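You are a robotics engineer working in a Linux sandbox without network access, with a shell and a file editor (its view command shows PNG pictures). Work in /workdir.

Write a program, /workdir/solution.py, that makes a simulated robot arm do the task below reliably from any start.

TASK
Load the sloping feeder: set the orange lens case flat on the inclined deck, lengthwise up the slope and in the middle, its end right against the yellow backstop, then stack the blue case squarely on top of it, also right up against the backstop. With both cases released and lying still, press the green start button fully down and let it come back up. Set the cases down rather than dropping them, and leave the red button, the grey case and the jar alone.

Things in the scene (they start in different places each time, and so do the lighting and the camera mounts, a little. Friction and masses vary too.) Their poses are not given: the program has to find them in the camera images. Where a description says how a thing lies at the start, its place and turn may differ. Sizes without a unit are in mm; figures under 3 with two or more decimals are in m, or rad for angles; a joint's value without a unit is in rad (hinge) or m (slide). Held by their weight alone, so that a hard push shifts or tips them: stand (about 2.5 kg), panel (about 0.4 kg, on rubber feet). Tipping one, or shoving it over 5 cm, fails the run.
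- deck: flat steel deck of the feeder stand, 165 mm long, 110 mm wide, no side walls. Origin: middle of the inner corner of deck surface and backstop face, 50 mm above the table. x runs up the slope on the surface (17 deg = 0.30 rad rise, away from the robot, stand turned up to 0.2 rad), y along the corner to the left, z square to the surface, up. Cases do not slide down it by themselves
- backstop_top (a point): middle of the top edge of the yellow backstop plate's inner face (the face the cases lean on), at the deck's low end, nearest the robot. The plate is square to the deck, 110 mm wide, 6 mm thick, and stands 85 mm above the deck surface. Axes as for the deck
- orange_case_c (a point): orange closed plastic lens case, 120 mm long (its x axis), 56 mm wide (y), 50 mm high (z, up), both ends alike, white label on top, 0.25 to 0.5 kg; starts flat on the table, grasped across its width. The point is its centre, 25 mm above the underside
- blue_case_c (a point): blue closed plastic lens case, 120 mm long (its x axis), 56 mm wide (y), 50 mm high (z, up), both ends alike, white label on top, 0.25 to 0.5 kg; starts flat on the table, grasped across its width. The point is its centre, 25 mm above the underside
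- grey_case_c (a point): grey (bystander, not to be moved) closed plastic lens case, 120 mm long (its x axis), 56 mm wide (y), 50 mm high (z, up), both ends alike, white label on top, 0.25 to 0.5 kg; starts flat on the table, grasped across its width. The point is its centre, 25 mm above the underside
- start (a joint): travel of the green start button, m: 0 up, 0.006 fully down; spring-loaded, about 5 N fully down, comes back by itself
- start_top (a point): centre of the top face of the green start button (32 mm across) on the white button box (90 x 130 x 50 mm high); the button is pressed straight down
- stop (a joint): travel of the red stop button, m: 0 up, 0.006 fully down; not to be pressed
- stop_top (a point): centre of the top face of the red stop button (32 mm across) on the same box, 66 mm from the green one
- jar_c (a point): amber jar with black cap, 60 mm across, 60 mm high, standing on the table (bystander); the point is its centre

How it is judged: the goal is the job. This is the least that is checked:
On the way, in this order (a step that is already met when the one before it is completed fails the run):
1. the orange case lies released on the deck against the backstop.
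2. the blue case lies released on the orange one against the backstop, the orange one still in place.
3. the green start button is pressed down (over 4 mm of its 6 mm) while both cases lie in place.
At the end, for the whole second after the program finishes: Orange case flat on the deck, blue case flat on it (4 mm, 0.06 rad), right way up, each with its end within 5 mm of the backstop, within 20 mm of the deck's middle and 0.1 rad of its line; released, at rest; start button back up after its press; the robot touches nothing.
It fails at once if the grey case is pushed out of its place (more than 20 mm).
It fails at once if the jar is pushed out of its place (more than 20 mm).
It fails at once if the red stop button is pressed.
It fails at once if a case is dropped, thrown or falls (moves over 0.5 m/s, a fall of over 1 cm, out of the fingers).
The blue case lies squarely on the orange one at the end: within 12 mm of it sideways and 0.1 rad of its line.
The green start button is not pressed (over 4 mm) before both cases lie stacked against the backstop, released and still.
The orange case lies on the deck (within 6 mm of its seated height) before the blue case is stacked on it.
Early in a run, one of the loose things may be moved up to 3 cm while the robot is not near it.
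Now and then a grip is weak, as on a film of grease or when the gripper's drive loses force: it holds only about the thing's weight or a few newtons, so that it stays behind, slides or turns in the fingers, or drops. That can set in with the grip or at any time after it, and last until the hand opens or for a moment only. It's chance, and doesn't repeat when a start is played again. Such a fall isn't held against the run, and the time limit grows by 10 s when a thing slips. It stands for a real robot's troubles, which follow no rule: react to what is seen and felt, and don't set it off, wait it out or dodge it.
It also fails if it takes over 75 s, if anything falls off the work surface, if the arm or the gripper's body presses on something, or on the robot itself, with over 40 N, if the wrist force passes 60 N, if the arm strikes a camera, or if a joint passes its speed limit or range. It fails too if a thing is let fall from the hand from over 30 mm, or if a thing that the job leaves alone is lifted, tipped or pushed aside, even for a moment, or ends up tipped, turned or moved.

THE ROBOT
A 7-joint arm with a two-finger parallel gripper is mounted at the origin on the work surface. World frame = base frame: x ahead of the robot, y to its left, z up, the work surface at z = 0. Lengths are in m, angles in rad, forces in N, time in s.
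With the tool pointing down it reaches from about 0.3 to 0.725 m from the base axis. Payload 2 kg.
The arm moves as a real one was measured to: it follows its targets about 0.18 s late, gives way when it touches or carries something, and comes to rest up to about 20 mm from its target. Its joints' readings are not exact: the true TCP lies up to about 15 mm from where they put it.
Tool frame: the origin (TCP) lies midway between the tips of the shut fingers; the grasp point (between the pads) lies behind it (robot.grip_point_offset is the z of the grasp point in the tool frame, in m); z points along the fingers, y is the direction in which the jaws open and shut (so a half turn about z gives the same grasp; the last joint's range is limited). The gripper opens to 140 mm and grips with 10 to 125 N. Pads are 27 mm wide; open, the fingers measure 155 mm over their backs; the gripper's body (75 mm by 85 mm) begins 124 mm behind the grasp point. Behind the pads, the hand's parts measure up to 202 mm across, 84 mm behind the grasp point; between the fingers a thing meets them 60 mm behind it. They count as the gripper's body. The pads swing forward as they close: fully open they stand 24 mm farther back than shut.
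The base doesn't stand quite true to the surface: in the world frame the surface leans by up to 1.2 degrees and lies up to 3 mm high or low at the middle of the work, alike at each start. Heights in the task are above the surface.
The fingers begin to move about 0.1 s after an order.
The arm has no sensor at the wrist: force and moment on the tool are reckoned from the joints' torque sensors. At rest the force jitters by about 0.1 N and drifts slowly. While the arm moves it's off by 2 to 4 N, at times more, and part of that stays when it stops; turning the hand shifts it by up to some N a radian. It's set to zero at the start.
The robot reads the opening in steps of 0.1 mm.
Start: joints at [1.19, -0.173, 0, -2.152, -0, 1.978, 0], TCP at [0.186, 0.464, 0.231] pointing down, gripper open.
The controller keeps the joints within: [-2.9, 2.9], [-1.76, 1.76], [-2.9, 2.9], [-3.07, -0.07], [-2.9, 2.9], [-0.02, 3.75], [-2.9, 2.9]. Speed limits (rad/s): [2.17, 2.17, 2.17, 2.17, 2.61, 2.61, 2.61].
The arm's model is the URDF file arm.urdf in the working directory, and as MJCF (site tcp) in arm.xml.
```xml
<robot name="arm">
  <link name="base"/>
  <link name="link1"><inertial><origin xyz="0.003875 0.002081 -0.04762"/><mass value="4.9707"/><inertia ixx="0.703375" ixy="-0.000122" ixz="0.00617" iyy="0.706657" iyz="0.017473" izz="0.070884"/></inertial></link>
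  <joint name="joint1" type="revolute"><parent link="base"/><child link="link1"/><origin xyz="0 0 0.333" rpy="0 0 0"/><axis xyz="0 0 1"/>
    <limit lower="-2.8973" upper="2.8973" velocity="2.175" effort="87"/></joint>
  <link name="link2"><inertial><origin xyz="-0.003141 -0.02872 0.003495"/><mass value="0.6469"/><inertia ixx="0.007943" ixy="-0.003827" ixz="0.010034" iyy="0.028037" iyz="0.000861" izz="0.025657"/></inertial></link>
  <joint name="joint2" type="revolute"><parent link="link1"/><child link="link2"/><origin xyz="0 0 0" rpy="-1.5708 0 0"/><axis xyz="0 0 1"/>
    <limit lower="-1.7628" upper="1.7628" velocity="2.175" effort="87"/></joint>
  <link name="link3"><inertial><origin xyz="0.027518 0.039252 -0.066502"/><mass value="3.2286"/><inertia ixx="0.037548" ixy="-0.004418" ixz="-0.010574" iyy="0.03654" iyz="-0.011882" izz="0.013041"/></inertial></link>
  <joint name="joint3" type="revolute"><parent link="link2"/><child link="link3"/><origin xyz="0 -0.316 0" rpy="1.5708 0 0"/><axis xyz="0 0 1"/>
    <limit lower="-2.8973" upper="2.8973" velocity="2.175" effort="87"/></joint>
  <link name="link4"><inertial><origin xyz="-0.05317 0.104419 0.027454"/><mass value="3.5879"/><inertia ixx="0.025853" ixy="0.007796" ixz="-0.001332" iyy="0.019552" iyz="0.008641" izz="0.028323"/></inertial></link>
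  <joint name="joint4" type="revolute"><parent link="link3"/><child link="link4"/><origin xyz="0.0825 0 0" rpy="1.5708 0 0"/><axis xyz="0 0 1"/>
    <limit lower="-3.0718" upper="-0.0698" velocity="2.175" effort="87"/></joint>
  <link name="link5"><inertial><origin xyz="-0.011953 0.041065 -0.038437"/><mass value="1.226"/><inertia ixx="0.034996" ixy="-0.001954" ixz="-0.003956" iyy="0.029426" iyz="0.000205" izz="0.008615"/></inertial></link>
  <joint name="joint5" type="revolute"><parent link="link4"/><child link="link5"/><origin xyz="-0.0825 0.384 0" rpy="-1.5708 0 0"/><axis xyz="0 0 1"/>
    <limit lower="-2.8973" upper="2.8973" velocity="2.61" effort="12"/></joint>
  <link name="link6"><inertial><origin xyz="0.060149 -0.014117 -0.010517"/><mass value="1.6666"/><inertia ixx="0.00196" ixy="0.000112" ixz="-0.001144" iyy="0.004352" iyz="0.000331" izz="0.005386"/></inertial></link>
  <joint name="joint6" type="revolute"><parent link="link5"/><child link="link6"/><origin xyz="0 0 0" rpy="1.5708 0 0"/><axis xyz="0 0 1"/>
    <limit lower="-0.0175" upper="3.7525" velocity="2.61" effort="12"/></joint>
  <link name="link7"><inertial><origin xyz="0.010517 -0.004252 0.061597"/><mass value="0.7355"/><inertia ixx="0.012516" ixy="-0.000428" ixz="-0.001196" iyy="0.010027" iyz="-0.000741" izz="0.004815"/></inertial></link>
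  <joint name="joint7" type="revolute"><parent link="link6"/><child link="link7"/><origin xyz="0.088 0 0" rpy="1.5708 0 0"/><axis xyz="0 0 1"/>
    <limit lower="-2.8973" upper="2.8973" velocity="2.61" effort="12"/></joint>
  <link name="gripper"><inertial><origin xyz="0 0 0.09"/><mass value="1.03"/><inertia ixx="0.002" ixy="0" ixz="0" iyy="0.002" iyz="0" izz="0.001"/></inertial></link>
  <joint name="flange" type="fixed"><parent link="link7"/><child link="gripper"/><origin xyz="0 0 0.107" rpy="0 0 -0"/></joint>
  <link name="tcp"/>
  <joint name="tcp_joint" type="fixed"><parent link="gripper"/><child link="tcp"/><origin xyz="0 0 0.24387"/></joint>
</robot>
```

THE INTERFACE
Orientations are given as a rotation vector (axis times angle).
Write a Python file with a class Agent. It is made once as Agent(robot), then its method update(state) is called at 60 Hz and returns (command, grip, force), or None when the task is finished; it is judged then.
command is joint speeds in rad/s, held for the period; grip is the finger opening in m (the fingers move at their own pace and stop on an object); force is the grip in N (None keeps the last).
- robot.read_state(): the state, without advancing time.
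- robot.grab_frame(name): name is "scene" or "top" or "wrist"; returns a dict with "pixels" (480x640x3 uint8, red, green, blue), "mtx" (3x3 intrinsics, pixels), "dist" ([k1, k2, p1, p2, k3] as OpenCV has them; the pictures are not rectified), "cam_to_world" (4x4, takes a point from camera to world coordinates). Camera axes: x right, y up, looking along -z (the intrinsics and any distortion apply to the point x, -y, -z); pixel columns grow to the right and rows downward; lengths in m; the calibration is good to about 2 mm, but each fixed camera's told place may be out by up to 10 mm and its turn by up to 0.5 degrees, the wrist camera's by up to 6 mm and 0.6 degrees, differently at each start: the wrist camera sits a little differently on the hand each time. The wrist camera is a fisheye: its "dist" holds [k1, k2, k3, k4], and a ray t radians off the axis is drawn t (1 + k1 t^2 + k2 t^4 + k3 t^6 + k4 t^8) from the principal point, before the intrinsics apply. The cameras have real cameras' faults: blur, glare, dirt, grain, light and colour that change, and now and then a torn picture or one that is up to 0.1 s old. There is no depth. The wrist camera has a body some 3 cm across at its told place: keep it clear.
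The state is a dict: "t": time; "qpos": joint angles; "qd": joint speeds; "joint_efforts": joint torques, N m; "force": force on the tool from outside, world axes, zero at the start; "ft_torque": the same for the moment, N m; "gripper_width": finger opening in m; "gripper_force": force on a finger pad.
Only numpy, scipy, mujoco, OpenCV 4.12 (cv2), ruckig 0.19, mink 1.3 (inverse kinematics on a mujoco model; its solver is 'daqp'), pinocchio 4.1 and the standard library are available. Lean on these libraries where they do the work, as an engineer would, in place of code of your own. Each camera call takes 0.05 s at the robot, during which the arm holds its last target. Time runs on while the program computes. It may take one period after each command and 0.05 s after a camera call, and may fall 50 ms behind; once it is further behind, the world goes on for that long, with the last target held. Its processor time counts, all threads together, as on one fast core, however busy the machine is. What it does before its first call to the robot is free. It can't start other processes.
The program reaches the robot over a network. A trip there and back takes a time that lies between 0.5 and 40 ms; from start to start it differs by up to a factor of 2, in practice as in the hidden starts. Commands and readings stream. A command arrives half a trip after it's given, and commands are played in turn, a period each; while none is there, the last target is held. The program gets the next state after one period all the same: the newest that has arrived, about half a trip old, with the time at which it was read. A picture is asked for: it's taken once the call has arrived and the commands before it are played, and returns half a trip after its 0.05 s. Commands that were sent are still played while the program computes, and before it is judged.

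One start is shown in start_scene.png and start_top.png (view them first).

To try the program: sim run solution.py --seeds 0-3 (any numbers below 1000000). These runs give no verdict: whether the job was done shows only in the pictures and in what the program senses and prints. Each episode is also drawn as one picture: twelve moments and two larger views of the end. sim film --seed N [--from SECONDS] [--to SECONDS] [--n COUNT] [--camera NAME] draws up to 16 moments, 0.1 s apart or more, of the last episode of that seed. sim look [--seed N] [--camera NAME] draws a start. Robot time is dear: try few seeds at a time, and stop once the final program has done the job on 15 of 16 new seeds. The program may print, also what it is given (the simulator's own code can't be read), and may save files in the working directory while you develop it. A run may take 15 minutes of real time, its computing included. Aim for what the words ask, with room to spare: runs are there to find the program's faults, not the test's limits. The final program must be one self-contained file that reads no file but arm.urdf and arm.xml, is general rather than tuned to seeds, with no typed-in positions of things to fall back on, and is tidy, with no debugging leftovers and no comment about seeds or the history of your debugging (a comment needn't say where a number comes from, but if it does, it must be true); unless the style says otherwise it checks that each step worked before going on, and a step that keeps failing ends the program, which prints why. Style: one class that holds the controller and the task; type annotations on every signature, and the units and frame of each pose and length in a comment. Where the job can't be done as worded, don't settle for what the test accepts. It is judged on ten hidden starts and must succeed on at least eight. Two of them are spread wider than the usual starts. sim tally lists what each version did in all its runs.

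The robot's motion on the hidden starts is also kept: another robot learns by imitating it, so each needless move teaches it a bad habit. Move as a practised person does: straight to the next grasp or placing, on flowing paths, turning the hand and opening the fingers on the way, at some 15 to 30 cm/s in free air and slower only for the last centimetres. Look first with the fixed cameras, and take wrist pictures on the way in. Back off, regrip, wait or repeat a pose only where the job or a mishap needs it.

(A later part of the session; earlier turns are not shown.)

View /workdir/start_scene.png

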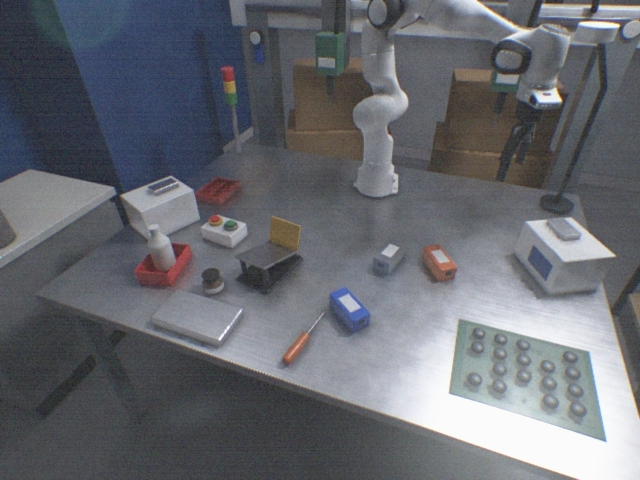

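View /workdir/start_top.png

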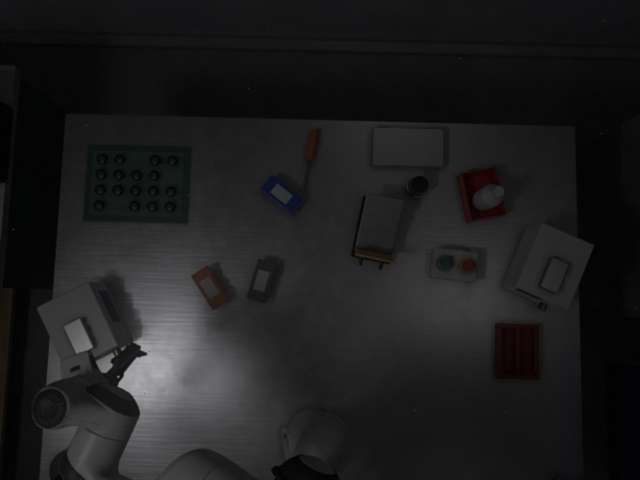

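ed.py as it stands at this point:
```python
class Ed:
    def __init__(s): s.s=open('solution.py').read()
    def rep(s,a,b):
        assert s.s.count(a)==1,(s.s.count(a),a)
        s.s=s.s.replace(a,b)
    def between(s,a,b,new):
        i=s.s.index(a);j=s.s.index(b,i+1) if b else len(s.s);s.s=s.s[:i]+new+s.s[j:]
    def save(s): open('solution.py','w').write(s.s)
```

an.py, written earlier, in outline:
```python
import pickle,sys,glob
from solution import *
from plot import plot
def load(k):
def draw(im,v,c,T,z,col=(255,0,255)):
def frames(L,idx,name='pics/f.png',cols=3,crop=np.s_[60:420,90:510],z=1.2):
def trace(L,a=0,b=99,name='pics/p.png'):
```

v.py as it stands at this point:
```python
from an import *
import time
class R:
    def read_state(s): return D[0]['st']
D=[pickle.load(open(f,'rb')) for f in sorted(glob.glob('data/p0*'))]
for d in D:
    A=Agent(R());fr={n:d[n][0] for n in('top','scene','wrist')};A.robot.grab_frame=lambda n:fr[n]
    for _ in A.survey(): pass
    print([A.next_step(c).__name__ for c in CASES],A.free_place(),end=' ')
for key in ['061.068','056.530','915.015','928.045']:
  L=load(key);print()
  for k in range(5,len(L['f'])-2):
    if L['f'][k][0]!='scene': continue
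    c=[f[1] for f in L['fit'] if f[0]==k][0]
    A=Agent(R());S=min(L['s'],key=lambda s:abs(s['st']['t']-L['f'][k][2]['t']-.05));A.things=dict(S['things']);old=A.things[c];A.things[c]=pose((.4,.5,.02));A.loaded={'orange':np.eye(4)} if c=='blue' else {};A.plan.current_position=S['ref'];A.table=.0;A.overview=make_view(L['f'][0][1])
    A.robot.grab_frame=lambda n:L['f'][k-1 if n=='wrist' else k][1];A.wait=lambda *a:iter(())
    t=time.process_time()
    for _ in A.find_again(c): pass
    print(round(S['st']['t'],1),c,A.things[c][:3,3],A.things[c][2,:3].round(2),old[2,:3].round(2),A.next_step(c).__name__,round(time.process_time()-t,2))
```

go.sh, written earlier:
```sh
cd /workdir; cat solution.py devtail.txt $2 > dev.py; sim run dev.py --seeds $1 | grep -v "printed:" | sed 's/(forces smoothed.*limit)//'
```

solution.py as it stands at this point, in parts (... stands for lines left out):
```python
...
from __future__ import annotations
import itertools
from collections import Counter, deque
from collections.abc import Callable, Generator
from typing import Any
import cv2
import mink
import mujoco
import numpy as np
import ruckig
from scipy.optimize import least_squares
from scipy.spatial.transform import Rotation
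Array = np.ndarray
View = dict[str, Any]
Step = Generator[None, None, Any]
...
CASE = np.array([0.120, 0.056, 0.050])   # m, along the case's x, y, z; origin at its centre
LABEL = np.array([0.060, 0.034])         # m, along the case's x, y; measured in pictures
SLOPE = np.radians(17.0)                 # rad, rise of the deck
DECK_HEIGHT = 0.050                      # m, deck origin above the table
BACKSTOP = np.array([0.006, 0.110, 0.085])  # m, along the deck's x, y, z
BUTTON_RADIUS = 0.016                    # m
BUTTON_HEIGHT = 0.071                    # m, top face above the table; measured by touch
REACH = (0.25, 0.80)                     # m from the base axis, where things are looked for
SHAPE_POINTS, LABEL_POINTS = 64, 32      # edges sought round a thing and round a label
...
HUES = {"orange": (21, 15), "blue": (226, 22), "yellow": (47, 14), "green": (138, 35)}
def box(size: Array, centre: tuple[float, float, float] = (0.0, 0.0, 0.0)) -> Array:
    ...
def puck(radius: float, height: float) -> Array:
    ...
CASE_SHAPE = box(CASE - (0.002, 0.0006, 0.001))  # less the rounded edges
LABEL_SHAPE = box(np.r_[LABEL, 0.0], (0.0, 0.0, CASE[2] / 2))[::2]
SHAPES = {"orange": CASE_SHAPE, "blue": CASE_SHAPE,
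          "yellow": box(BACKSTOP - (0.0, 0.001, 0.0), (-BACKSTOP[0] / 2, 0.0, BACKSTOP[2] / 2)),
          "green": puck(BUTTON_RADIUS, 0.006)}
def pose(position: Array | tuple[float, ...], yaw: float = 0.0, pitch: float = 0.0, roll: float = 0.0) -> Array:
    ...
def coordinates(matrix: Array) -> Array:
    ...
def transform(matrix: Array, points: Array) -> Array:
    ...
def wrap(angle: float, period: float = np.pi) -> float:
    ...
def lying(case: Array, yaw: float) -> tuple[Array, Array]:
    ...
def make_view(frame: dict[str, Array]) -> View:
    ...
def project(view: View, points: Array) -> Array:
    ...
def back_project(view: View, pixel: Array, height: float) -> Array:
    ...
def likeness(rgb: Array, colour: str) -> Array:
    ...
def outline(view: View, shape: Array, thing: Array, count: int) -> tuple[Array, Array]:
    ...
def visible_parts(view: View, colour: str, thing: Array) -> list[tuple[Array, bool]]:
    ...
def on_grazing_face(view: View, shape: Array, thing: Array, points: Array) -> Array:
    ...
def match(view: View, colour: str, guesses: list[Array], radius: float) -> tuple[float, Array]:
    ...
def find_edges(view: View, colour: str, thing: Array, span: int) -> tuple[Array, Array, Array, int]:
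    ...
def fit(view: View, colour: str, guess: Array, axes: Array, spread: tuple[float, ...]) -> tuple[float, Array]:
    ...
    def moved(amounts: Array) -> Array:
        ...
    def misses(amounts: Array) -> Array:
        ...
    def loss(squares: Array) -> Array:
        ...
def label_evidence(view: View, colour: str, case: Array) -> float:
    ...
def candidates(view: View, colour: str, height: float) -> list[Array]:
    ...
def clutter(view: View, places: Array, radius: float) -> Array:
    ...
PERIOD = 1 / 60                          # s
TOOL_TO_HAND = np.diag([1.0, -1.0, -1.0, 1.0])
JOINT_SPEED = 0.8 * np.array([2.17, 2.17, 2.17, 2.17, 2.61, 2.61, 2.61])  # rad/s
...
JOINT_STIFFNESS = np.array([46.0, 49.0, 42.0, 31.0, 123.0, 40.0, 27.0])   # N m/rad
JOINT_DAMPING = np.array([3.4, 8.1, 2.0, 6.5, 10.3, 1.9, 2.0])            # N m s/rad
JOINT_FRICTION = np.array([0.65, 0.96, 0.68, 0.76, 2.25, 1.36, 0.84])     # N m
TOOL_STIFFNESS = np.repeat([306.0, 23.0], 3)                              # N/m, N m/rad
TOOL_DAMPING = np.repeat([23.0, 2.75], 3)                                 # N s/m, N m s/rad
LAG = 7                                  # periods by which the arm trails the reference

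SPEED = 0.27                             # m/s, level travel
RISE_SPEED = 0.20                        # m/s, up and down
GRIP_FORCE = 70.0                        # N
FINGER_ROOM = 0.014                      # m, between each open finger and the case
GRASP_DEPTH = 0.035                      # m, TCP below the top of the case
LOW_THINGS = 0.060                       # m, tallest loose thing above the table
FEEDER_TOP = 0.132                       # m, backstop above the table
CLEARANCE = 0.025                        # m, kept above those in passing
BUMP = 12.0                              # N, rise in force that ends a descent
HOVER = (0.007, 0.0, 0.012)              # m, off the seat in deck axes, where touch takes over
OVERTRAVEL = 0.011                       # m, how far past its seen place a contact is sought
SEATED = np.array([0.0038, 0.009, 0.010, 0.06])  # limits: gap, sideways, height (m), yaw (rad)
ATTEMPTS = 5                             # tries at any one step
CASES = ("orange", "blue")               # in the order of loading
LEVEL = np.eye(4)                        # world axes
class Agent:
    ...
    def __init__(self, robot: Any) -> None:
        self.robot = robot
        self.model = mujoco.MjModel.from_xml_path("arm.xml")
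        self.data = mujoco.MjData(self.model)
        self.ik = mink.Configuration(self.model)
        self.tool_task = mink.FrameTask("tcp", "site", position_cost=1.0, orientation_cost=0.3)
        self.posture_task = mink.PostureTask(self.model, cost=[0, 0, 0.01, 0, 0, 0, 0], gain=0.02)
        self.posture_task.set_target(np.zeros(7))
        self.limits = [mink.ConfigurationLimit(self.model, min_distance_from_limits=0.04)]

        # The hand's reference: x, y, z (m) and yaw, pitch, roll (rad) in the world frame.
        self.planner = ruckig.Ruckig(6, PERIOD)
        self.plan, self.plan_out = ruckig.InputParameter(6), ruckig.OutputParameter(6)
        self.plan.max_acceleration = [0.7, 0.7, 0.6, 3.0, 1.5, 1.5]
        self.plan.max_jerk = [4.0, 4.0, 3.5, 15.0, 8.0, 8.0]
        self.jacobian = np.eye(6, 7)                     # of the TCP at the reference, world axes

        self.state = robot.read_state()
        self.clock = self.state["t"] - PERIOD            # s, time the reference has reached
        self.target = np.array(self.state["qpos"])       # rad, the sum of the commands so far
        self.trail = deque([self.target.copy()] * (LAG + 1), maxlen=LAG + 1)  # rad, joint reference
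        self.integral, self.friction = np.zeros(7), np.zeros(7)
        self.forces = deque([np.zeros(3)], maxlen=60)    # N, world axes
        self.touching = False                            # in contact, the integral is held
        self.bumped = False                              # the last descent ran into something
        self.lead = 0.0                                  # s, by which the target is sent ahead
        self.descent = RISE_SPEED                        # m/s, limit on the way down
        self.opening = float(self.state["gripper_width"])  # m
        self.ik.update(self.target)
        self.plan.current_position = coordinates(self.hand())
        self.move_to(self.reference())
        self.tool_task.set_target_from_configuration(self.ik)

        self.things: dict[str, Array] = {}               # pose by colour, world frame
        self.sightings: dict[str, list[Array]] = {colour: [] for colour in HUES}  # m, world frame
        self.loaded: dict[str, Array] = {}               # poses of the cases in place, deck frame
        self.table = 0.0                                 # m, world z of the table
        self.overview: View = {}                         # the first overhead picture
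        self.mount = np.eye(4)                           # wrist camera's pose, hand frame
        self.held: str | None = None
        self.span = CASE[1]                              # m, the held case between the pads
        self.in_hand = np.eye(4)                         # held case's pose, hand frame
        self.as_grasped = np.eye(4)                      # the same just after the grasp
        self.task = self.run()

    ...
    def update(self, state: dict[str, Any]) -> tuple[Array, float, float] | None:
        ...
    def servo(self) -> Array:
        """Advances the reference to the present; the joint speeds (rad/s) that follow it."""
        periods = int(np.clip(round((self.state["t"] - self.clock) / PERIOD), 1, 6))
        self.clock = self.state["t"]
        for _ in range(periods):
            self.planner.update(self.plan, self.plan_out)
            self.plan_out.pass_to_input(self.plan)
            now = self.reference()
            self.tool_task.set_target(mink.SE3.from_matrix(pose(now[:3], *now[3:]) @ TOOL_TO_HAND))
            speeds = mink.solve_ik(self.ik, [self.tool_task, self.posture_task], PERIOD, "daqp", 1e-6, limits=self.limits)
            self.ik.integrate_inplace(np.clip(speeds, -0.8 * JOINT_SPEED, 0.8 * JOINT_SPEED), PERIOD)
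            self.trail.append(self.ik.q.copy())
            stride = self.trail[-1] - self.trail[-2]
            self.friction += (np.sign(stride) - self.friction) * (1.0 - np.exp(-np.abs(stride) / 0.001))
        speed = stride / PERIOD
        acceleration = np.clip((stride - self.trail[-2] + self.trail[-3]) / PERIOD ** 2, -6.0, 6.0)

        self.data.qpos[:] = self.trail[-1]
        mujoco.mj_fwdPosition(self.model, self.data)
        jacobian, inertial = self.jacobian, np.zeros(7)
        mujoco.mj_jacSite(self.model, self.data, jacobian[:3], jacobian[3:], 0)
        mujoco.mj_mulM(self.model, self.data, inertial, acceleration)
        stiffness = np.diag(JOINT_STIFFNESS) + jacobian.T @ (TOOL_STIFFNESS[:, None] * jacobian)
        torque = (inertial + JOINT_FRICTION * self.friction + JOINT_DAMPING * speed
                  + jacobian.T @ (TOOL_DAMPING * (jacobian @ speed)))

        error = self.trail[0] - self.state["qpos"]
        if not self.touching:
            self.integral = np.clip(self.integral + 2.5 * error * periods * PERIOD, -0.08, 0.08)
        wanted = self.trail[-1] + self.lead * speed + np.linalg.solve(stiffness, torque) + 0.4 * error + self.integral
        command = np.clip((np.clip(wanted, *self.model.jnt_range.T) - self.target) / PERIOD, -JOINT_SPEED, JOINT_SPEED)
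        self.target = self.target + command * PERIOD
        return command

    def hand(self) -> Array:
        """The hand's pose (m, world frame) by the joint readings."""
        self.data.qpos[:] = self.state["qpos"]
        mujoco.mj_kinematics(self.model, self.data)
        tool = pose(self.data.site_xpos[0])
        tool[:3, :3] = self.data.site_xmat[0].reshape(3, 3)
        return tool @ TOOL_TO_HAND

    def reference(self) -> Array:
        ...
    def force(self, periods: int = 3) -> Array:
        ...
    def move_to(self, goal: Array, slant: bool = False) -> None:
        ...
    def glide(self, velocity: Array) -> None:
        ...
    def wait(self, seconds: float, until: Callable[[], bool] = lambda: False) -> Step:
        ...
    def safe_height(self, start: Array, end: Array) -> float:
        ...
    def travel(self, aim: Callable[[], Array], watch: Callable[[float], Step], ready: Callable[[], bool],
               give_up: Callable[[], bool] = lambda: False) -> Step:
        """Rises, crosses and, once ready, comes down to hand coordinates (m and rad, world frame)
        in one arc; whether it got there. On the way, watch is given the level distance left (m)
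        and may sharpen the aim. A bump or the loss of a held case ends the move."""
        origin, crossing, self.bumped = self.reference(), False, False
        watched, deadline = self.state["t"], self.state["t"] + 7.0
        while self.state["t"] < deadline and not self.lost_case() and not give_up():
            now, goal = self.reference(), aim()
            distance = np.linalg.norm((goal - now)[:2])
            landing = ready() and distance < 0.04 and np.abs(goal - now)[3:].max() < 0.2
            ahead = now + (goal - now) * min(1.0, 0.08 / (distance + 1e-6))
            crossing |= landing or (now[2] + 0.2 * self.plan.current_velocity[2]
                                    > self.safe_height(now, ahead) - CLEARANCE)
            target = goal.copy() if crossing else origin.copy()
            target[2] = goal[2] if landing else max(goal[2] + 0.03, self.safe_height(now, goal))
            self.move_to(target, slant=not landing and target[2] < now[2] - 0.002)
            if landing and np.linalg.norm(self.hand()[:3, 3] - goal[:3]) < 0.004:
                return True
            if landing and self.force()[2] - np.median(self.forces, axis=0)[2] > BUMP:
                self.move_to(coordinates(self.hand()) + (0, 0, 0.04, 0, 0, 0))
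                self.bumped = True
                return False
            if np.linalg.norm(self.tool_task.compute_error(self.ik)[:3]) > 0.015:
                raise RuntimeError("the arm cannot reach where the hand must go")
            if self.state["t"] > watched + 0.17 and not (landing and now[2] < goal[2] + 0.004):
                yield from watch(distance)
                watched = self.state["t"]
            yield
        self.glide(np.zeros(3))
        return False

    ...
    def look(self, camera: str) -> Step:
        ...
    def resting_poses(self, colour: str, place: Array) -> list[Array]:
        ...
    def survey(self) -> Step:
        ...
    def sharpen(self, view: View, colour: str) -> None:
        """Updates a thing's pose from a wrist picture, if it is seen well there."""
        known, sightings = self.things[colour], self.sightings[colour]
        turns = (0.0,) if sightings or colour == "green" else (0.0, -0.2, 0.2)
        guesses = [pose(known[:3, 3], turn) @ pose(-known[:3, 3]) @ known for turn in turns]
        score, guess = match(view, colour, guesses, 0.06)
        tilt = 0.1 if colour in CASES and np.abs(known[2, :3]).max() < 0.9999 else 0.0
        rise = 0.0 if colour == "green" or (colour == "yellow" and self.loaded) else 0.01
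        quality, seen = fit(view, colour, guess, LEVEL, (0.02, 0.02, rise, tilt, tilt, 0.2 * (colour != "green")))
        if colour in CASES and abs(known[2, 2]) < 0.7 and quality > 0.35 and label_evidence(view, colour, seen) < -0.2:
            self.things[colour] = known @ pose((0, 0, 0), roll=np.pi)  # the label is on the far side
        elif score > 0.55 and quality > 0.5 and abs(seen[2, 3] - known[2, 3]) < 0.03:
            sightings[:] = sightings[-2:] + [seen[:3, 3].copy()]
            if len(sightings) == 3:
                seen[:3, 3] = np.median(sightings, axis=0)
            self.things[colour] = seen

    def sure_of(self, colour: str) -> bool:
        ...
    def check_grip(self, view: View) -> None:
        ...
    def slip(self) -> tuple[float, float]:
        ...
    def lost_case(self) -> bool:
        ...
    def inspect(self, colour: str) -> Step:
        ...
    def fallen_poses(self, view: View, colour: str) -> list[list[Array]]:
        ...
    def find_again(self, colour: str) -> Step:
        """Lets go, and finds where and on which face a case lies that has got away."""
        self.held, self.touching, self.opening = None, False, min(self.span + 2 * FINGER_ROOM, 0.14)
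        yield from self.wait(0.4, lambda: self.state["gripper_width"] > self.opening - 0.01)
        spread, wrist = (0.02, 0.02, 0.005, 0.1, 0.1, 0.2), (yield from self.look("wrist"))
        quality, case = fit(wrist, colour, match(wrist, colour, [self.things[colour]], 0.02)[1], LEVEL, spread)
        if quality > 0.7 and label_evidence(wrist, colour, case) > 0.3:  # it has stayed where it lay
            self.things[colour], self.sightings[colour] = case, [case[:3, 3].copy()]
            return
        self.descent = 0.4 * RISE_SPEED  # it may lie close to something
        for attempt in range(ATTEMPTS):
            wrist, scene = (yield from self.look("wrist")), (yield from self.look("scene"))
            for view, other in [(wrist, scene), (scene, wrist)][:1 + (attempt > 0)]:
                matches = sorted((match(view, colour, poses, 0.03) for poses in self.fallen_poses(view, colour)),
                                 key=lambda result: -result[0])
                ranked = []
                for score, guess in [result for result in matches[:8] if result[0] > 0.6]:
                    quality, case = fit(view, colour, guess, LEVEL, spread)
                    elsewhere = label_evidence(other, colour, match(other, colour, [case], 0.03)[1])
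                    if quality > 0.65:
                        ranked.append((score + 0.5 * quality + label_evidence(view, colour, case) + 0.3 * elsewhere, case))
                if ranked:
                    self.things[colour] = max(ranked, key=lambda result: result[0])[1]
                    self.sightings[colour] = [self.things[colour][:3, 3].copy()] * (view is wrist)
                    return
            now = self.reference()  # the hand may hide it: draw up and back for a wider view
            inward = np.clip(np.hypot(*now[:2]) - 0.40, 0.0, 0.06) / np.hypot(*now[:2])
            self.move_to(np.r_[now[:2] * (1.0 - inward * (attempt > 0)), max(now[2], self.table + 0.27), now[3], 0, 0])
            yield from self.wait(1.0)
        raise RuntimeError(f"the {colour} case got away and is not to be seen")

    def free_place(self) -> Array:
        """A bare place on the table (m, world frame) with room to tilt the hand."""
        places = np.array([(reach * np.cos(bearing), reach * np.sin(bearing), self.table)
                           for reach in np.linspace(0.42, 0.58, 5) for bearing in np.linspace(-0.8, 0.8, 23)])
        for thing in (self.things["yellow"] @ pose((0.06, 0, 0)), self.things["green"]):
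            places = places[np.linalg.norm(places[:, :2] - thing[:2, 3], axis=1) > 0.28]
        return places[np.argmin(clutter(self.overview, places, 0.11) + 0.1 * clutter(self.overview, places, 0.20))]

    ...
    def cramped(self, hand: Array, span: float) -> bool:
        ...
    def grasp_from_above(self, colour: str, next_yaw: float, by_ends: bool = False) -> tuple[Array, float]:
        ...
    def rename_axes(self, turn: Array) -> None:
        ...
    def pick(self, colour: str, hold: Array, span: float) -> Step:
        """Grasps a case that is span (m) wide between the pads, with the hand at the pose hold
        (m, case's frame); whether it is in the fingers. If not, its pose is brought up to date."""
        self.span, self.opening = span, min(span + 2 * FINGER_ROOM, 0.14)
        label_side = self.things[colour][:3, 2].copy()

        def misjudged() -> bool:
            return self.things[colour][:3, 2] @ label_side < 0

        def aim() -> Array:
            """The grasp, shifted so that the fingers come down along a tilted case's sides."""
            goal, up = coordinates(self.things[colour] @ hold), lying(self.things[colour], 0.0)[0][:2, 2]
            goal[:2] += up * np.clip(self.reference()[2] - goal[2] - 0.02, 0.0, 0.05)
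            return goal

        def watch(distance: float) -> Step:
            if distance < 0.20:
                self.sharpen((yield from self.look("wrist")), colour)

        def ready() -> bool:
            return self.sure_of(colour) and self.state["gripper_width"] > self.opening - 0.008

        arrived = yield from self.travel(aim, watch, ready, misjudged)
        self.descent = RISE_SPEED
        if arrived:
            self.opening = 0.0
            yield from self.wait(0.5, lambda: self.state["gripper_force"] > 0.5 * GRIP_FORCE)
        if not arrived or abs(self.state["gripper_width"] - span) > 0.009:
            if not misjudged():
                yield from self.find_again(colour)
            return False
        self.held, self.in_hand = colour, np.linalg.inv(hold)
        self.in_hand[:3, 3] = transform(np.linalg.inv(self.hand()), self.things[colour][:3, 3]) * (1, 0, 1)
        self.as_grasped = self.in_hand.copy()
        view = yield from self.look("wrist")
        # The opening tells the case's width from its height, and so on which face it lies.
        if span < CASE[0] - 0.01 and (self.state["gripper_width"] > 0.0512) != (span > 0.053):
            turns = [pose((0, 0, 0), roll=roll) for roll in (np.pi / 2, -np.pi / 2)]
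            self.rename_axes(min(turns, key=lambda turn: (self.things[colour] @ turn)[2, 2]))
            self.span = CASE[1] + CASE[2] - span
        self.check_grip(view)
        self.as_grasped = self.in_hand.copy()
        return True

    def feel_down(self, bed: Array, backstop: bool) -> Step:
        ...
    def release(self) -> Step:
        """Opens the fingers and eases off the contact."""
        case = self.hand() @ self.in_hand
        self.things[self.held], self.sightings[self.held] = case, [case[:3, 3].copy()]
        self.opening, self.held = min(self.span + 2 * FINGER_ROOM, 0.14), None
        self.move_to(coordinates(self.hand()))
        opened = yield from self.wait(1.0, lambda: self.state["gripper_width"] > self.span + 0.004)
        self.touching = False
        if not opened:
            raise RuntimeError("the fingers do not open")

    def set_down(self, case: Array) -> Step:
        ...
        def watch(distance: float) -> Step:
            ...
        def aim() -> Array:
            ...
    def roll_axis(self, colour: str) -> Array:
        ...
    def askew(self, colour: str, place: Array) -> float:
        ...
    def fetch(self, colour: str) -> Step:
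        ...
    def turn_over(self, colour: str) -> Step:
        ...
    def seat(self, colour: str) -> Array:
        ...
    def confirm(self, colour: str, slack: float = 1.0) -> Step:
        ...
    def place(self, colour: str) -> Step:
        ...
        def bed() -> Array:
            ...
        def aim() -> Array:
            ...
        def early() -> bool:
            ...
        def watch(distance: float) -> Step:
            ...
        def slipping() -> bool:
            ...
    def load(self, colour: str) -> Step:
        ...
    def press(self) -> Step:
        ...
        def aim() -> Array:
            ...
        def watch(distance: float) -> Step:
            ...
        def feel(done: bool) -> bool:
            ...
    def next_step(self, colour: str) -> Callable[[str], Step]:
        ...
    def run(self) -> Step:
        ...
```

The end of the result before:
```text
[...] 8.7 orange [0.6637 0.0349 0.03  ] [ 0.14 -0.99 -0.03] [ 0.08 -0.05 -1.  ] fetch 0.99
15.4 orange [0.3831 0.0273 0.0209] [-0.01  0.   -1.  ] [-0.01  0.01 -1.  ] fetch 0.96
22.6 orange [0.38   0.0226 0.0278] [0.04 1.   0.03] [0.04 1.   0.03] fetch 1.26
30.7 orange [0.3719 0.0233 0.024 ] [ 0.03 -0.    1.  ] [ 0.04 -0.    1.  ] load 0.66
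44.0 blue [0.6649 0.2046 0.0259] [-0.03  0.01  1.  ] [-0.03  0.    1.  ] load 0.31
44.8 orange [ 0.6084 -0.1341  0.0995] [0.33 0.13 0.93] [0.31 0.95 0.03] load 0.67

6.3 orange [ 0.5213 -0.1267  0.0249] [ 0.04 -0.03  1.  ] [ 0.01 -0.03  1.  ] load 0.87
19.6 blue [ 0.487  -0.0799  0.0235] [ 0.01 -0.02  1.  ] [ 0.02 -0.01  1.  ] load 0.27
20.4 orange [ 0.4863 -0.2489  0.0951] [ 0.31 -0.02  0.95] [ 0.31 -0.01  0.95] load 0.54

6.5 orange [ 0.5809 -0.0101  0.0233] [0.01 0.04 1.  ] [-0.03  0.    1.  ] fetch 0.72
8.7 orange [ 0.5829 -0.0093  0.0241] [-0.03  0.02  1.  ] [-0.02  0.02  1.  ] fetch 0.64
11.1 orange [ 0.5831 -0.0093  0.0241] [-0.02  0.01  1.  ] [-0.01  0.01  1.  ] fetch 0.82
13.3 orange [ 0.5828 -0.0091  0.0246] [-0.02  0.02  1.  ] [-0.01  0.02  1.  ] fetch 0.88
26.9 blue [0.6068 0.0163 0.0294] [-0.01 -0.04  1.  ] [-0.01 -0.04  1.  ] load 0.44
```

```bash
cd /workdir; python - <<'E'
from ed import Ed
e=Ed()
e.rep('self.bumped = True','self.bumped = self.held is None')
e.rep('# the last descent ran into something','# the empty hand ran into something coming down')
e.save()
E
sed -i 's/{CASES\[s.rng.integers(2)\]: s.rng.uniform(.25, .7)}/{c: s.rng.uniform(.3, .7) for c in CASES}/' drop.txt; bash go.sh 4-7 drop.txt
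```

```text
seed 4: ran (27.52 s, 2.03 s of it while the program computed)
  peaks : {'wrist_N': 16.53, 'joint_speed': 0.63}
    forced drop orange t=4.8 frac=0.48 z=0.176
    3.6-5.1 place ['orange'] False
    5.2-5.8 find_again ['orange'] (array([ 0.539, -0.083,  0.02 ]), array([-0.02,  0.03,  1.  ]))
    5.1-5.8 set_down [] None
    12.7-13.6 feel_down [] (True, array([ 0.0005, -0.0008, -0.0022,  3.1394,  0.001 , -0.0011]), array([0.001, 0.   ]))
    9.7-13.8 set_down [] None
    5.8-13.8 fetch ['orange'] None
    16.2-16.4 find_again ['orange'] (array([0.336, 0.261, 0.022]), array([-0.01,  0.  ,  1.  ]))
    13.8-16.4 pick ['orange'] False
    19.3-19.5 find_again ['orange'] (array([0.34 , 0.259, 0.025]), array([-0.01,  0.01,  1.  ]))
    16.4-19.5 pick ['orange'] False
    22.5-22.7 find_again ['orange'] (array([0.342, 0.264, 0.027]), array([-0.  ,  0.01,  1.  ]))
    19.5-22.7 pick ['orange'] False
    25.4-25.6 find_again ['orange'] (array([0.345, 0.263, 0.028]), array([-0.02,  0.01,  1.  ]))
    22.7-25.6 pick ['orange'] False
    Stopped: the step 'load' keeps failing with the orange case
    /workdir/data/r_1799224428.605.pkl
seed 5: ran (16.39 s, 1.55 s of it while the program computed)
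  peaks : {'wrist_N': 12.45, 'joint_speed': 0.76}
    forced drop orange t=5.2 frac=0.60 z=0.189
    3.6-5.6 place ['orange'] False
    5.6-6.1 find_again ['orange'] (array([0.532, 0.094, 0.017]), array([-0.06,  1.  , -0.08]))
    12.6-12.9 feel_down [] (True, array([-0.0079,  0.0018,  0.0171, -3.1403, -0.0006,  3.1404]), array([0.011, 0.458]))
    9.9-13.1 set_down [] None
    6.1-13.1 fetch ['orange'] None
    Stopped: the arm cannot reach where the hand must go
    /workdir/data/r_1799224376.804.pkl
seed 6: ran (30.73 s, 1.21 s of it while the program computed)
  peaks : {'wrist_N': 12.87, 'joint_speed': 0.44}
    forced drop orange t=5.4 frac=0.70 z=0.192
    3.9-5.9 place ['orange'] False
    5.9-6.5 find_again ['orange'] (array([ 0.487, -0.233,  0.098]), array([0.32, 0.06, 0.94]))
    10.6-11.7 feel_down [] (True, array([ 0.002 , -0.0005, -0.0006, -0.0005, -0.0115, -0.0047]), array([0.002, 0.   ]))
    11.8-11.9 inspect ['orange'] [ 0.0613 -0.0023  0.0255  0.0027  0.      0.    ]
    forced drop blue t=17.7 frac=0.54 z=0.199
    15.8-18.2 place ['blue'] False
    18.2-18.7 find_again ['blue'] (array([ 0.478, -0.011,  0.03 ]), array([ 0.01, -0.04,  1.  ]))
    23.8-24.8 feel_down [] (True, array([ 0.0003, -0.0006,  0.0012, -0.0005, -0.0087, -0.0046]), array([0., 0.]))
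    24.9-25.0 inspect ['blue'] [ 0.0606 -0.0038  0.0762  0.0142  0.      0.    ]
    press 0.005991592452617961 0.0057887273594372235 -0.003473010739852206
    25.0-29.1 press [] True
    /workdir/data/r_1799224423.788.pkl
seed 7: ran (30.57 s, 1.02 s of it while the program computed)
  peaks : {'wrist_N': 13.06, 'joint_speed': 0.52}
    forced drop orange t=5.1 frac=0.61 z=0.188
    3.4-5.6 place ['orange'] False
    5.6-6.2 find_again ['orange'] (array([0.59 , 0.007, 0.025]), array([-0.  ,  0.03,  1.  ]))
    11.7-12.8 feel_down [] (True, array([ 0.0009, -0.0013, -0.0004, -0.0035, -0.0154, -0.0042]), array([0.001, 0.   ]))
    13.0-13.0 inspect ['orange'] [ 0.0617 -0.0028  0.0271 -0.0022  0.     -0.    ]
    forced drop blue t=17.1 frac=0.33 z=0.153
    16.1-17.6 place ['blue'] False
    17.6-18.1 find_again ['blue'] (array([0.615, 0.019, 0.029]), array([ 0.  , -0.04,  1.  ]))
    18.1-18.4 inspect ['orange'] [ 0.0605 -0.0019  0.0314  0.0055  0.      0.    ]
    23.6-24.7 feel_down [] (True, array([ 0.0001, -0.0006,  0.0011, -0.0027, -0.0197, -0.0022]), array([0.001, 0.   ]))
    24.9-24.9 inspect ['blue'] [ 0.0599 -0.0037  0.0785  0.0045  0.     -0.    ]
    press 0.00612202105819365 0.005955503351293273 0.0005327111916731131
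    24.9-29.0 press [] True
    /workdir/data/r_1799224429.045.pkl
seed 4 drawn, picture: /workdir/pics/film_33_4.png
seed 5 drawn, picture: /workdir/pics/film_33_5.png
seed 6 drawn, picture: /workdir/pics/film_33_6.png
seed 7 drawn, picture: /workdir/pics/film_33_7.png
4 run
```

```bash
cd /workdir; cat > v.py <<'E'
from an import *
def near(L,t): return min(range(len(L['f'])),key=lambda i:abs(L['f'][i][2]['t']-t)+(L['f'][i][0]!='wrist'))
L=load('428.605');frames(L,[near(L,t) for t in(5.3,9.7,13.9,15.2,15.8,16.3)],'pics/f.png');trace(L,3,20)
L=load('376.804');frames(L,[near(L,t) for t in(5.9,8.5,9.3,9.9,12,13.5)],'pics/f2.png')
for s in L['s'][::15]:
    if s['st']['t']>9: print(round(s['st']['t'],1),s['ref'].round(2),s['st']['qpos'].round(2),s['st']['gripper_width'])
E
python v.py
```

View /workdir/pics/f.png

View /workdir/pics/f2.png

```text
9.3 [ 0.52  0.1   0.04 -0.34  0.01 -0.04] [ 0.22  0.16 -0.01 -2.23 -0.07  2.39  0.61] 0.077971
9.5 [ 0.53  0.1   0.04 -0.35  0.03 -0.03] [ 0.21  0.2  -0.01 -2.21 -0.03  2.37  0.58] 0.077971
9.8 [ 0.53  0.1   0.04 -0.35  0.03 -0.03] [ 0.2   0.22 -0.01 -2.18 -0.02  2.36  0.56] 0.06396299999999999
10.1 [ 0.53  0.1   0.05 -0.35  0.03 -0.03] [ 0.2   0.22 -0.   -2.18 -0.01  2.36  0.56] 0.0515
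10.4 [ 0.53  0.1   0.11 -0.35  0.03 -0.03] [ 0.2   0.15 -0.   -2.15 -0.01  2.26  0.56] 0.0515
10.7 [ 0.49  0.08  0.14 -0.17  0.02 -0.02] [ 0.18 -0.01  0.   -2.21 -0.01  2.18  0.45] 0.0515
11.0 [ 0.43  0.07  0.15  0.09  0.01 -0.01] [ 0.17 -0.22  0.   -2.44 -0.01  2.2   0.18] 0.0515
11.3 [ 0.41  0.06  0.15  0.15  0.09 -0.01] [ 0.16 -0.3   0.   -2.49 -0.01  2.15  0.03] 0.0515
11.7 [ 0.42  0.06  0.15  0.15  0.31 -0.  ] [ 0.15 -0.09  0.   -2.25 -0.    1.93  0.01] 0.0515
12.0 [ 0.42  0.06  0.13  0.15  0.45 -0.  ] [ 0.14  0.12  0.   -2.02 -0.    1.73  0.  ] 0.0515
12.3 [ 0.42  0.06  0.08  0.15  0.47 -0.  ] [ 0.14  0.23  0.   -2.   -0.    1.76 -0.  ] 0.0515
12.6 [ 0.42  0.06  0.06  0.15  0.46 -0.  ] [ 0.14  0.28  0.   -2.03 -0.    1.85 -0.  ] 0.0515
12.8 [ 0.42  0.06  0.06  0.15  0.46 -0.  ] [ 0.14  0.28  0.   -2.04 -0.    1.85 -0.01] 0.0515
13.1 [0.42 0.06 0.05 0.15 0.46 0.  ] [ 0.14  0.28  0.   -2.04 -0.    1.86 -0.01] 0.057474
13.7 [0.42 0.06 0.1  0.11 0.44 0.02] [ 0.13  0.24  0.   -2.04  0.    1.83 -0.01] 0.13863799999999998
14.0 [ 0.42  0.06  0.11 -0.16  0.3   0.1 ] [ 0.05  0.07 -0.   -2.14  0.11  1.86  0.05] 0.139977
14.3 [ 0.42  0.06  0.11 -0.57  0.04  0.18] [ 0.01 -0.21 -0.   -2.49  0.25  2.2   0.26] 0.139977
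14.6 [ 0.42  0.05  0.1  -0.98 -0.24  0.28] [ 0.11 -0.48  0.03 -2.92  0.11  2.69  0.7 ] 0.139977
```

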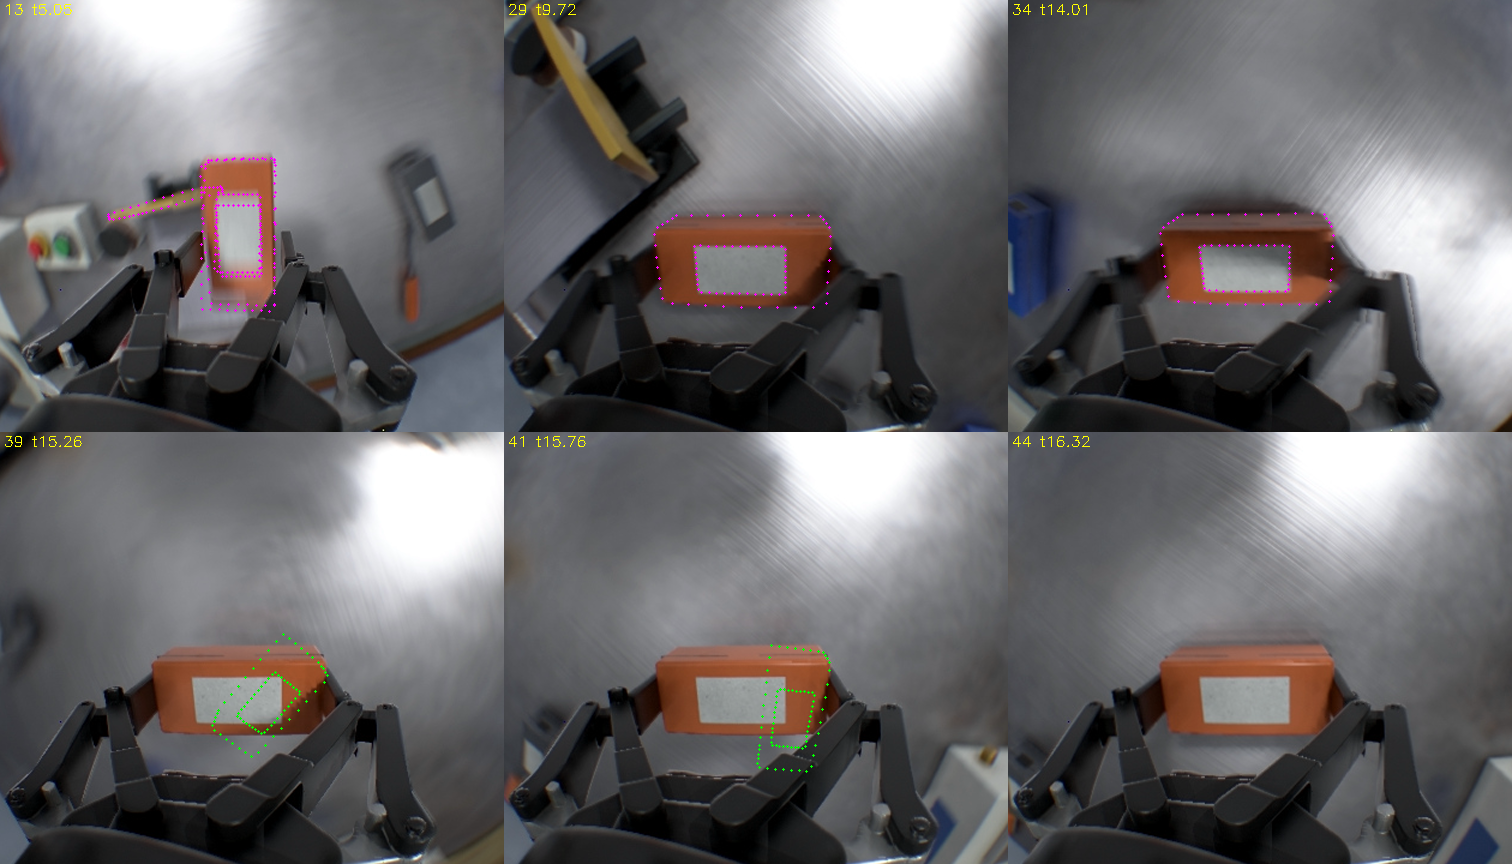

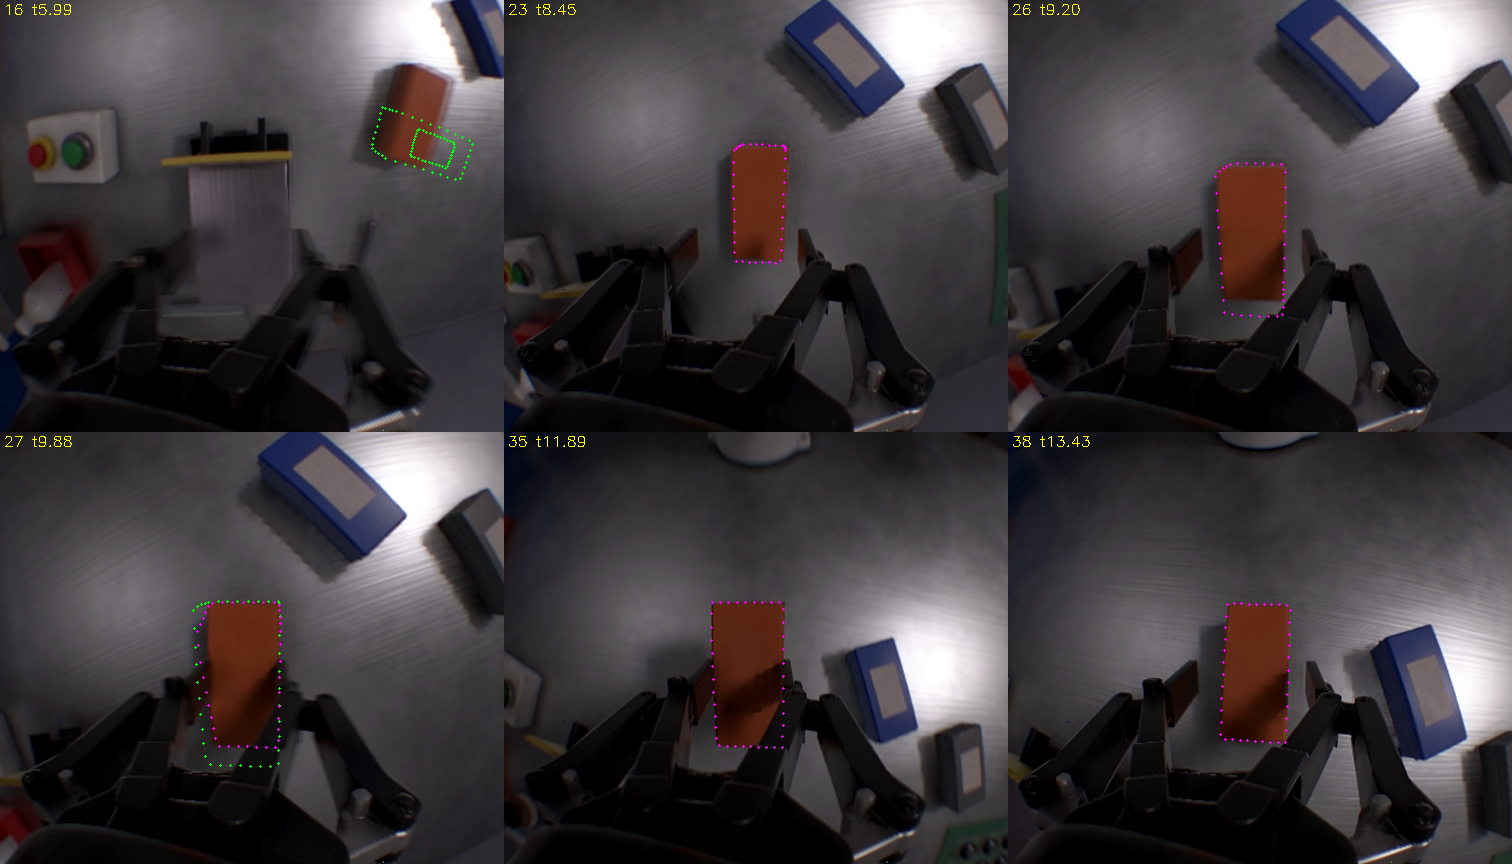

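```bash
cd /workdir; python - <<'E'
from ed import Ed
e=Ed()
e.rep('''        self.span, self.opening = span, min(span + 2 * FINGER_ROOM, 0.14)
        label_side = self.things[colour][:3, 2].copy()
''','''        self.span, opening = span, min(span + 2 * FINGER_ROOM, FULL_OPENING)
        label_side = self.things[colour][:3, 2].copy()
''')
e.rep('''            if distance < 0.20:
''','''            if opening > self.opening or self.hand()[2, 3] > transform(self.things[colour], CASE_SHAPE)[:, 2].max():
                self.opening = opening
            if distance < 0.20:
''')
e.rep('''self.state["gripper_width"] > self.opening - 0.008''','''abs(self.state["gripper_width"] - opening) < 0.008''')
e.rep('''        self.held, self.touching, self.opening = None, False, min(self.span + 2 * FINGER_ROOM, 0.14)
''','''        self.held, self.touching = None, False
        self.opening = max(self.opening, min(self.span + 2 * FINGER_ROOM, FULL_OPENING))
''')
e.rep('min(self.span + 2 * FINGER_ROOM, 0.14), None','min(self.span + 2 * FINGER_ROOM, FULL_OPENING), None')
e.rep('FINGER_ROOM = 0.014','FULL_OPENING = 0.140                     # m\nFINGER_ROOM = 0.014')
e.rep('> 0.0512)','> 0.0505)')
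e.rep('''        rise = 0.0 if colour == "green" or (colour == "yellow" and self.loaded) else 0.01
''','''        # Height comes from apparent size, unless it is known better or there is little to measure.
        rise = 0.0 if colour == "green" or (colour == "yellow" and self.loaded) or known[2, 2] < 0.7 else 0.01
''')
e.rep('spread, wrist = (0.02, 0.02, 0.005, 0.1, 0.1, 0.2)','spread, wrist = (0.02, 0.02, 0.0015, 0.05, 0.05, 0.2)')
e.rep('np.linspace(0.42, 0.58, 5)','np.linspace(0.45, 0.60, 4)')
e.rep('''            if np.linalg.norm(self.tool_task.compute_error(self.ik)[:3]) > 0.015:
''','''            if self.shortfall() > 0.02:
''')
e.rep('''            self.planner.update(self.plan, self.plan_out)
''','''            self.planner.delta_time = PERIOD * float(np.clip(1.5 - self.shortfall() / 0.004, 0.25, 1.0))
            self.planner.update(self.plan, self.plan_out)
''')
e.rep('''    def hand(self)''','''    def shortfall(self) -> float:
        """How far (m) the joint reference, with its limits, falls short of the hand's reference."""
        return float(np.linalg.norm(self.tool_task.compute_error(self.ik)[:3]))

    def hand(self)''')
e.rep('''"""Advances the reference to the present; the joint speeds (rad/s) that follow it."""''','''"""Advances the reference to the present, more slowly while the joints cannot keep up;
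        the joint speeds (rad/s) that follow it."""''')
e.save()
E
python -c "
import ruckig
r=ruckig.Ruckig(6,.01);r.delta_time=.005;print(r.delta_time)"
bash go.sh 10-17
```

```text
seed 10: ran (21.0 s, 0.47 s of it while the program computed)
  peaks : {'wrist_N': 12.99, 'joint_speed': 0.37}
    6.8-7.8 feel_down [] (True, array([ 0.0018, -0.001 ,  0.0018, -0.004 , -0.0164,  0.0019]), array([0., 0.]))
    8.0-8.1 inspect ['orange'] [ 0.0608 -0.0022  0.0271  0.0004  0.      0.    ]
    13.7-14.8 feel_down [] (True, array([-0.0006,  0.0032,  0.0026,  0.0005, -0.0202,  0.0035]), array([0., 0.]))
    14.9-15.0 inspect ['blue'] [ 0.0592 -0.0007  0.0778 -0.0024  0.     -0.    ]
    press 0.0062410087714648566 0.0058725909654432085 0.0005715261541995309
    15.0-19.5 press [] True
    /workdir/data/r_1799224540.708.pkl
seed 11: ran (29.69 s, 0.95 s of it while the program computed)
  peaks : {'wrist_N': 39.09, 'joint_speed': 0.75}
    2.4-2.6 find_again ['orange'] (array([0.448, 0.202, 0.025]), array([-0.  , -0.01,  1.  ]))
    0.5-2.6 pick ['orange'] False
    9.0-9.7 feel_down [] (True, array([ 0.0004,  0.0011,  0.0009, -0.0005, -0.0006,  0.0012]), array([0.001, 0.   ]))
    6.0-9.8 set_down [] None
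    2.6-9.8 fetch ['orange'] None
    16.3-17.5 feel_down [] (True, array([ 0.0028, -0.0002, -0.0002,  0.0043, -0.0222, -0.0045]), array([0.001, 0.   ]))
    17.6-17.7 inspect ['orange'] [ 0.0613 -0.0022  0.026   0.0105  0.     -0.    ]
    22.8-23.9 feel_down [] (True, array([ 0.0006, -0.0014,  0.001 , -0.0003, -0.0207, -0.0051]), array([0.001, 0.   ]))
    24.0-24.1 inspect ['blue'] [ 0.0598 -0.0044  0.0773  0.0043  0.     -0.    ]
    press 0.006323759164605647 0.006692809026838914 0.0037372505721294524
    24.1-28.1 press [] True
    /workdir/data/r_1799224583.900.pkl
seed 12: ran (20.65 s, 0.42 s of it while the program computed)
  peaks : {'wrist_N': 12.39, 'joint_speed': 0.6}
    6.3-7.5 feel_down [] (True, array([ 0.0008,  0.003 ,  0.0033, -0.0013, -0.0086,  0.0039]), array([0., 0.]))
    7.6-7.7 inspect ['orange'] [0.0612 0.0005 0.0272 0.0056 0.     0.    ]
    13.8-14.8 feel_down [] (True, array([-0.0009,  0.0015,  0.0042, -0.0013, -0.018 ,  0.0023]), array([0., 0.]))
    15.0-15.0 inspect ['blue'] [ 0.0598  0.0001  0.0778  0.0084  0.     -0.    ]
    press 0.006451497758605845 0.006559447938350782 0.000371200588583781
    15.0-19.1 press [] True
    /workdir/data/r_1799224545.120.pkl
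seed 13: ran (20.14 s, 0.37 s of it while the program computed)
  peaks : {'wrist_N': 11.68, 'joint_speed': 0.71}
    6.3-7.4 feel_down [] (True, array([ 0.0014, -0.0007,  0.0005,  0.0016, -0.0147,  0.0007]), array([0., 0.]))
    7.5-7.6 inspect ['orange'] [ 0.061  -0.0033  0.0272 -0.0032  0.     -0.    ]
    13.2-14.2 feel_down [] (True, array([-0.0004,  0.0003,  0.0028,  0.0021, -0.0169, -0.0007]), array([0., 0.]))
    14.4-14.5 inspect ['blue'] [ 0.0599 -0.0045  0.0767 -0.0015  0.     -0.    ]
    press 0.006418812815845637 0.00583173523272415 -0.0003197497027043472
    14.5-18.6 press [] True
    /workdir/data/r_1799224541.809.pkl
seed 14: ran (20.68 s, 0.47 s of it while the program computed)
  peaks : {'wrist_N': 13.21, 'joint_speed': 0.6}
    6.3-7.3 feel_down [] (True, array([ 0.0025, -0.0012,  0.0019,  0.0013, -0.0184, -0.0067]), array([0., 0.]))
    7.4-7.5 inspect ['orange'] [ 0.0614 -0.0036  0.0261  0.0004  0.      0.    ]
    14.0-15.0 feel_down [] (True, array([ 0.0009, -0.0011,  0.0019,  0.002 , -0.0139, -0.0059]), array([0.001, 0.   ]))
    15.1-15.2 inspect ['blue'] [ 0.0602 -0.0059  0.0775  0.0149  0.      0.    ]
    press 0.006346853539669461 0.006441366951509042 0.0025616385899040195
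    15.2-19.2 press [] True
    /workdir/data/r_1799224619.316.pkl
seed 15: ran (40.14 s, 0.54 s of it while the program computed)
  peaks : {'wrist_N': 12.26, 'joint_speed': 0.73}
    6.8-7.9 feel_down [] (True, array([ 0.0024,  0.0029,  0.005 , -0.    , -0.0127,  0.0047]), array([0.003, 0.   ]))
    8.0-8.1 inspect ['orange'] [0.061  0.0006 0.0328 0.0001 0.     0.    ]
    13.7-14.6 feel_down [] (True, array([ 0.0002,  0.0008,  0.0077,  0.0006, -0.018 ,  0.0028]), array([0.002, 0.   ]))
    14.8-14.8 inspect ['blue'] [ 0.0593  0.0013  0.0852  0.0241  0.     -0.    ]
    14.8-14.9 inspect ['blue'] None
    14.9-15.0 inspect ['blue'] None
    15.0-15.0 find_again ['blue'] (array([ 0.608, -0.018,  0.149]), array([ 0.29, -0.01,  0.96]))
    18.5-19.4 feel_down [] (True, array([-0.0025,  0.0009,  0.011 , -0.0006, -0.0212,  0.0027]), array([0.004, 0.   ]))
    19.6-19.6 inspect ['blue'] [0.0592 0.0018 0.0863 0.0456 0.     0.    ]
    19.6-19.7 inspect ['blue'] None
    19.7-19.8 inspect ['blue'] None
    19.8-19.8 find_again ['blue'] (array([ 0.607, -0.018,  0.15 ]), array([0.29, 0.  , 0.96]))
    23.2-24.2 feel_down [] (True, array([-0.0013,  0.0015,  0.0091,  0.0012, -0.0154,  0.0029]), array([0., 0.]))
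    24.3-24.4 inspect ['blue'] None
    24.4-24.4 inspect ['blue'] None
    24.4-24.5 inspect ['blue'] None
    24.5-24.6 find_again ['blue'] (array([ 0.61 , -0.018,  0.148]), array([0.31, 0.  , 0.95]))
    28.0-29.0 feel_down [] (True, array([-0.0008,  0.0007,  0.0077, -0.0013, -0.021 ,  0.0034]), array([0.001, 0.   ]))
    29.1-29.2 inspect ['blue'] None
    29.2-29.3 inspect ['blue'] None
    29.3-29.3 inspect ['blue'] None
    29.3-29.4 find_again ['blue'] (array([ 0.611, -0.019,  0.146]), array([0.33, 0.  , 0.94]))
    32.5-33.4 feel_down [] (True, array([ 0.0018,  0.0008,  0.0048, -0.0046, -0.041 ,  0.0017]), array([0.003, 0.064]))
    33.5-33.6 inspect ['blue'] [0.062  0.0032 0.0811 0.0189 0.     0.    ]
    press 0.006083361629817818 0.006075189686832405 0.0014531562331251413
    33.6-38.5 press [] True
    /workdir/data/r_1799224692.011.pkl
seed 16: ran (23.77 s, 0.44 s of it while the program computed)
  peaks : {'wrist_N': 14.74, 'joint_speed': 0.5}
    3.6-4.1 place ['orange'] False
    4.1-4.6 find_again ['orange'] (array([0.495, 0.138, 0.029]), array([-0.  , -0.01,  1.  ]))
    8.8-9.8 feel_down [] (True, array([ 0.0003,  0.0001,  0.0016, -0.004 , -0.0149, -0.0042]), array([0.003, 0.   ]))
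    10.0-10.1 inspect ['orange'] [ 0.0604 -0.0014  0.0289  0.0027  0.      0.    ]
    16.9-17.9 feel_down [] (True, array([-0.0008,  0.0003,  0.0037, -0.0017, -0.0165, -0.0017]), array([0., 0.]))
    18.1-18.1 inspect ['blue'] [ 0.0597 -0.0025  0.0781 -0.002   0.      0.    ]
    press 0.006118437091652523 0.006005941448299329 -0.0029708164785181568
    18.1-22.2 press [] True
    /workdir/data/r_1799224651.677.pkl
seed 17: ran (19.87 s, 0.46 s of it while the program computed)
  peaks : {'wrist_N': 13.35, 'joint_speed': 0.28}
    6.0-7.0 feel_down [] (True, array([ 0.0017, -0.0016,  0.0018, -0.0003, -0.0201, -0.0047]), array([0.001, 0.   ]))
    7.2-7.2 inspect ['orange'] [ 0.0606 -0.0041  0.0279 -0.002   0.      0.    ]
    12.9-14.0 feel_down [] (True, array([ 0.0006, -0.0025,  0.003 , -0.0002, -0.0206, -0.0048]), array([0.001, 0.   ]))
    14.1-14.2 inspect ['blue'] [ 0.0598 -0.0094  0.0761 -0.0026  0.      0.    ]
    press 0.006052618880536431 0.006321532376254907 -0.0017764225763816088
    14.2-18.4 press [] True
    /workdir/data/r_1799224657.181.pkl
seed 10 drawn, picture: /workdir/pics/film_41_10.png
seed 11 drawn, picture: /workdir/pics/film_41_11.png
seed 12 drawn, picture: /workdir/pics/film_41_12.png
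seed 13 drawn, picture: /workdir/pics/film_41_13.png
seed 14 drawn, picture: /workdir/pics/film_41_14.png
seed 15 drawn, picture: /workdir/pics/film_41_15.png
seed 16 drawn, picture: /workdir/pics/film_41_16.png
seed 17 drawn, picture: /workdir/pics/film_41_17.png
8 run
Traceback (most recent call last):
  File "<string>", line 2, in <module>
    import ruckig
ImportError: libstdc++.so.6: cannot open shared object file: No such file or directory
```

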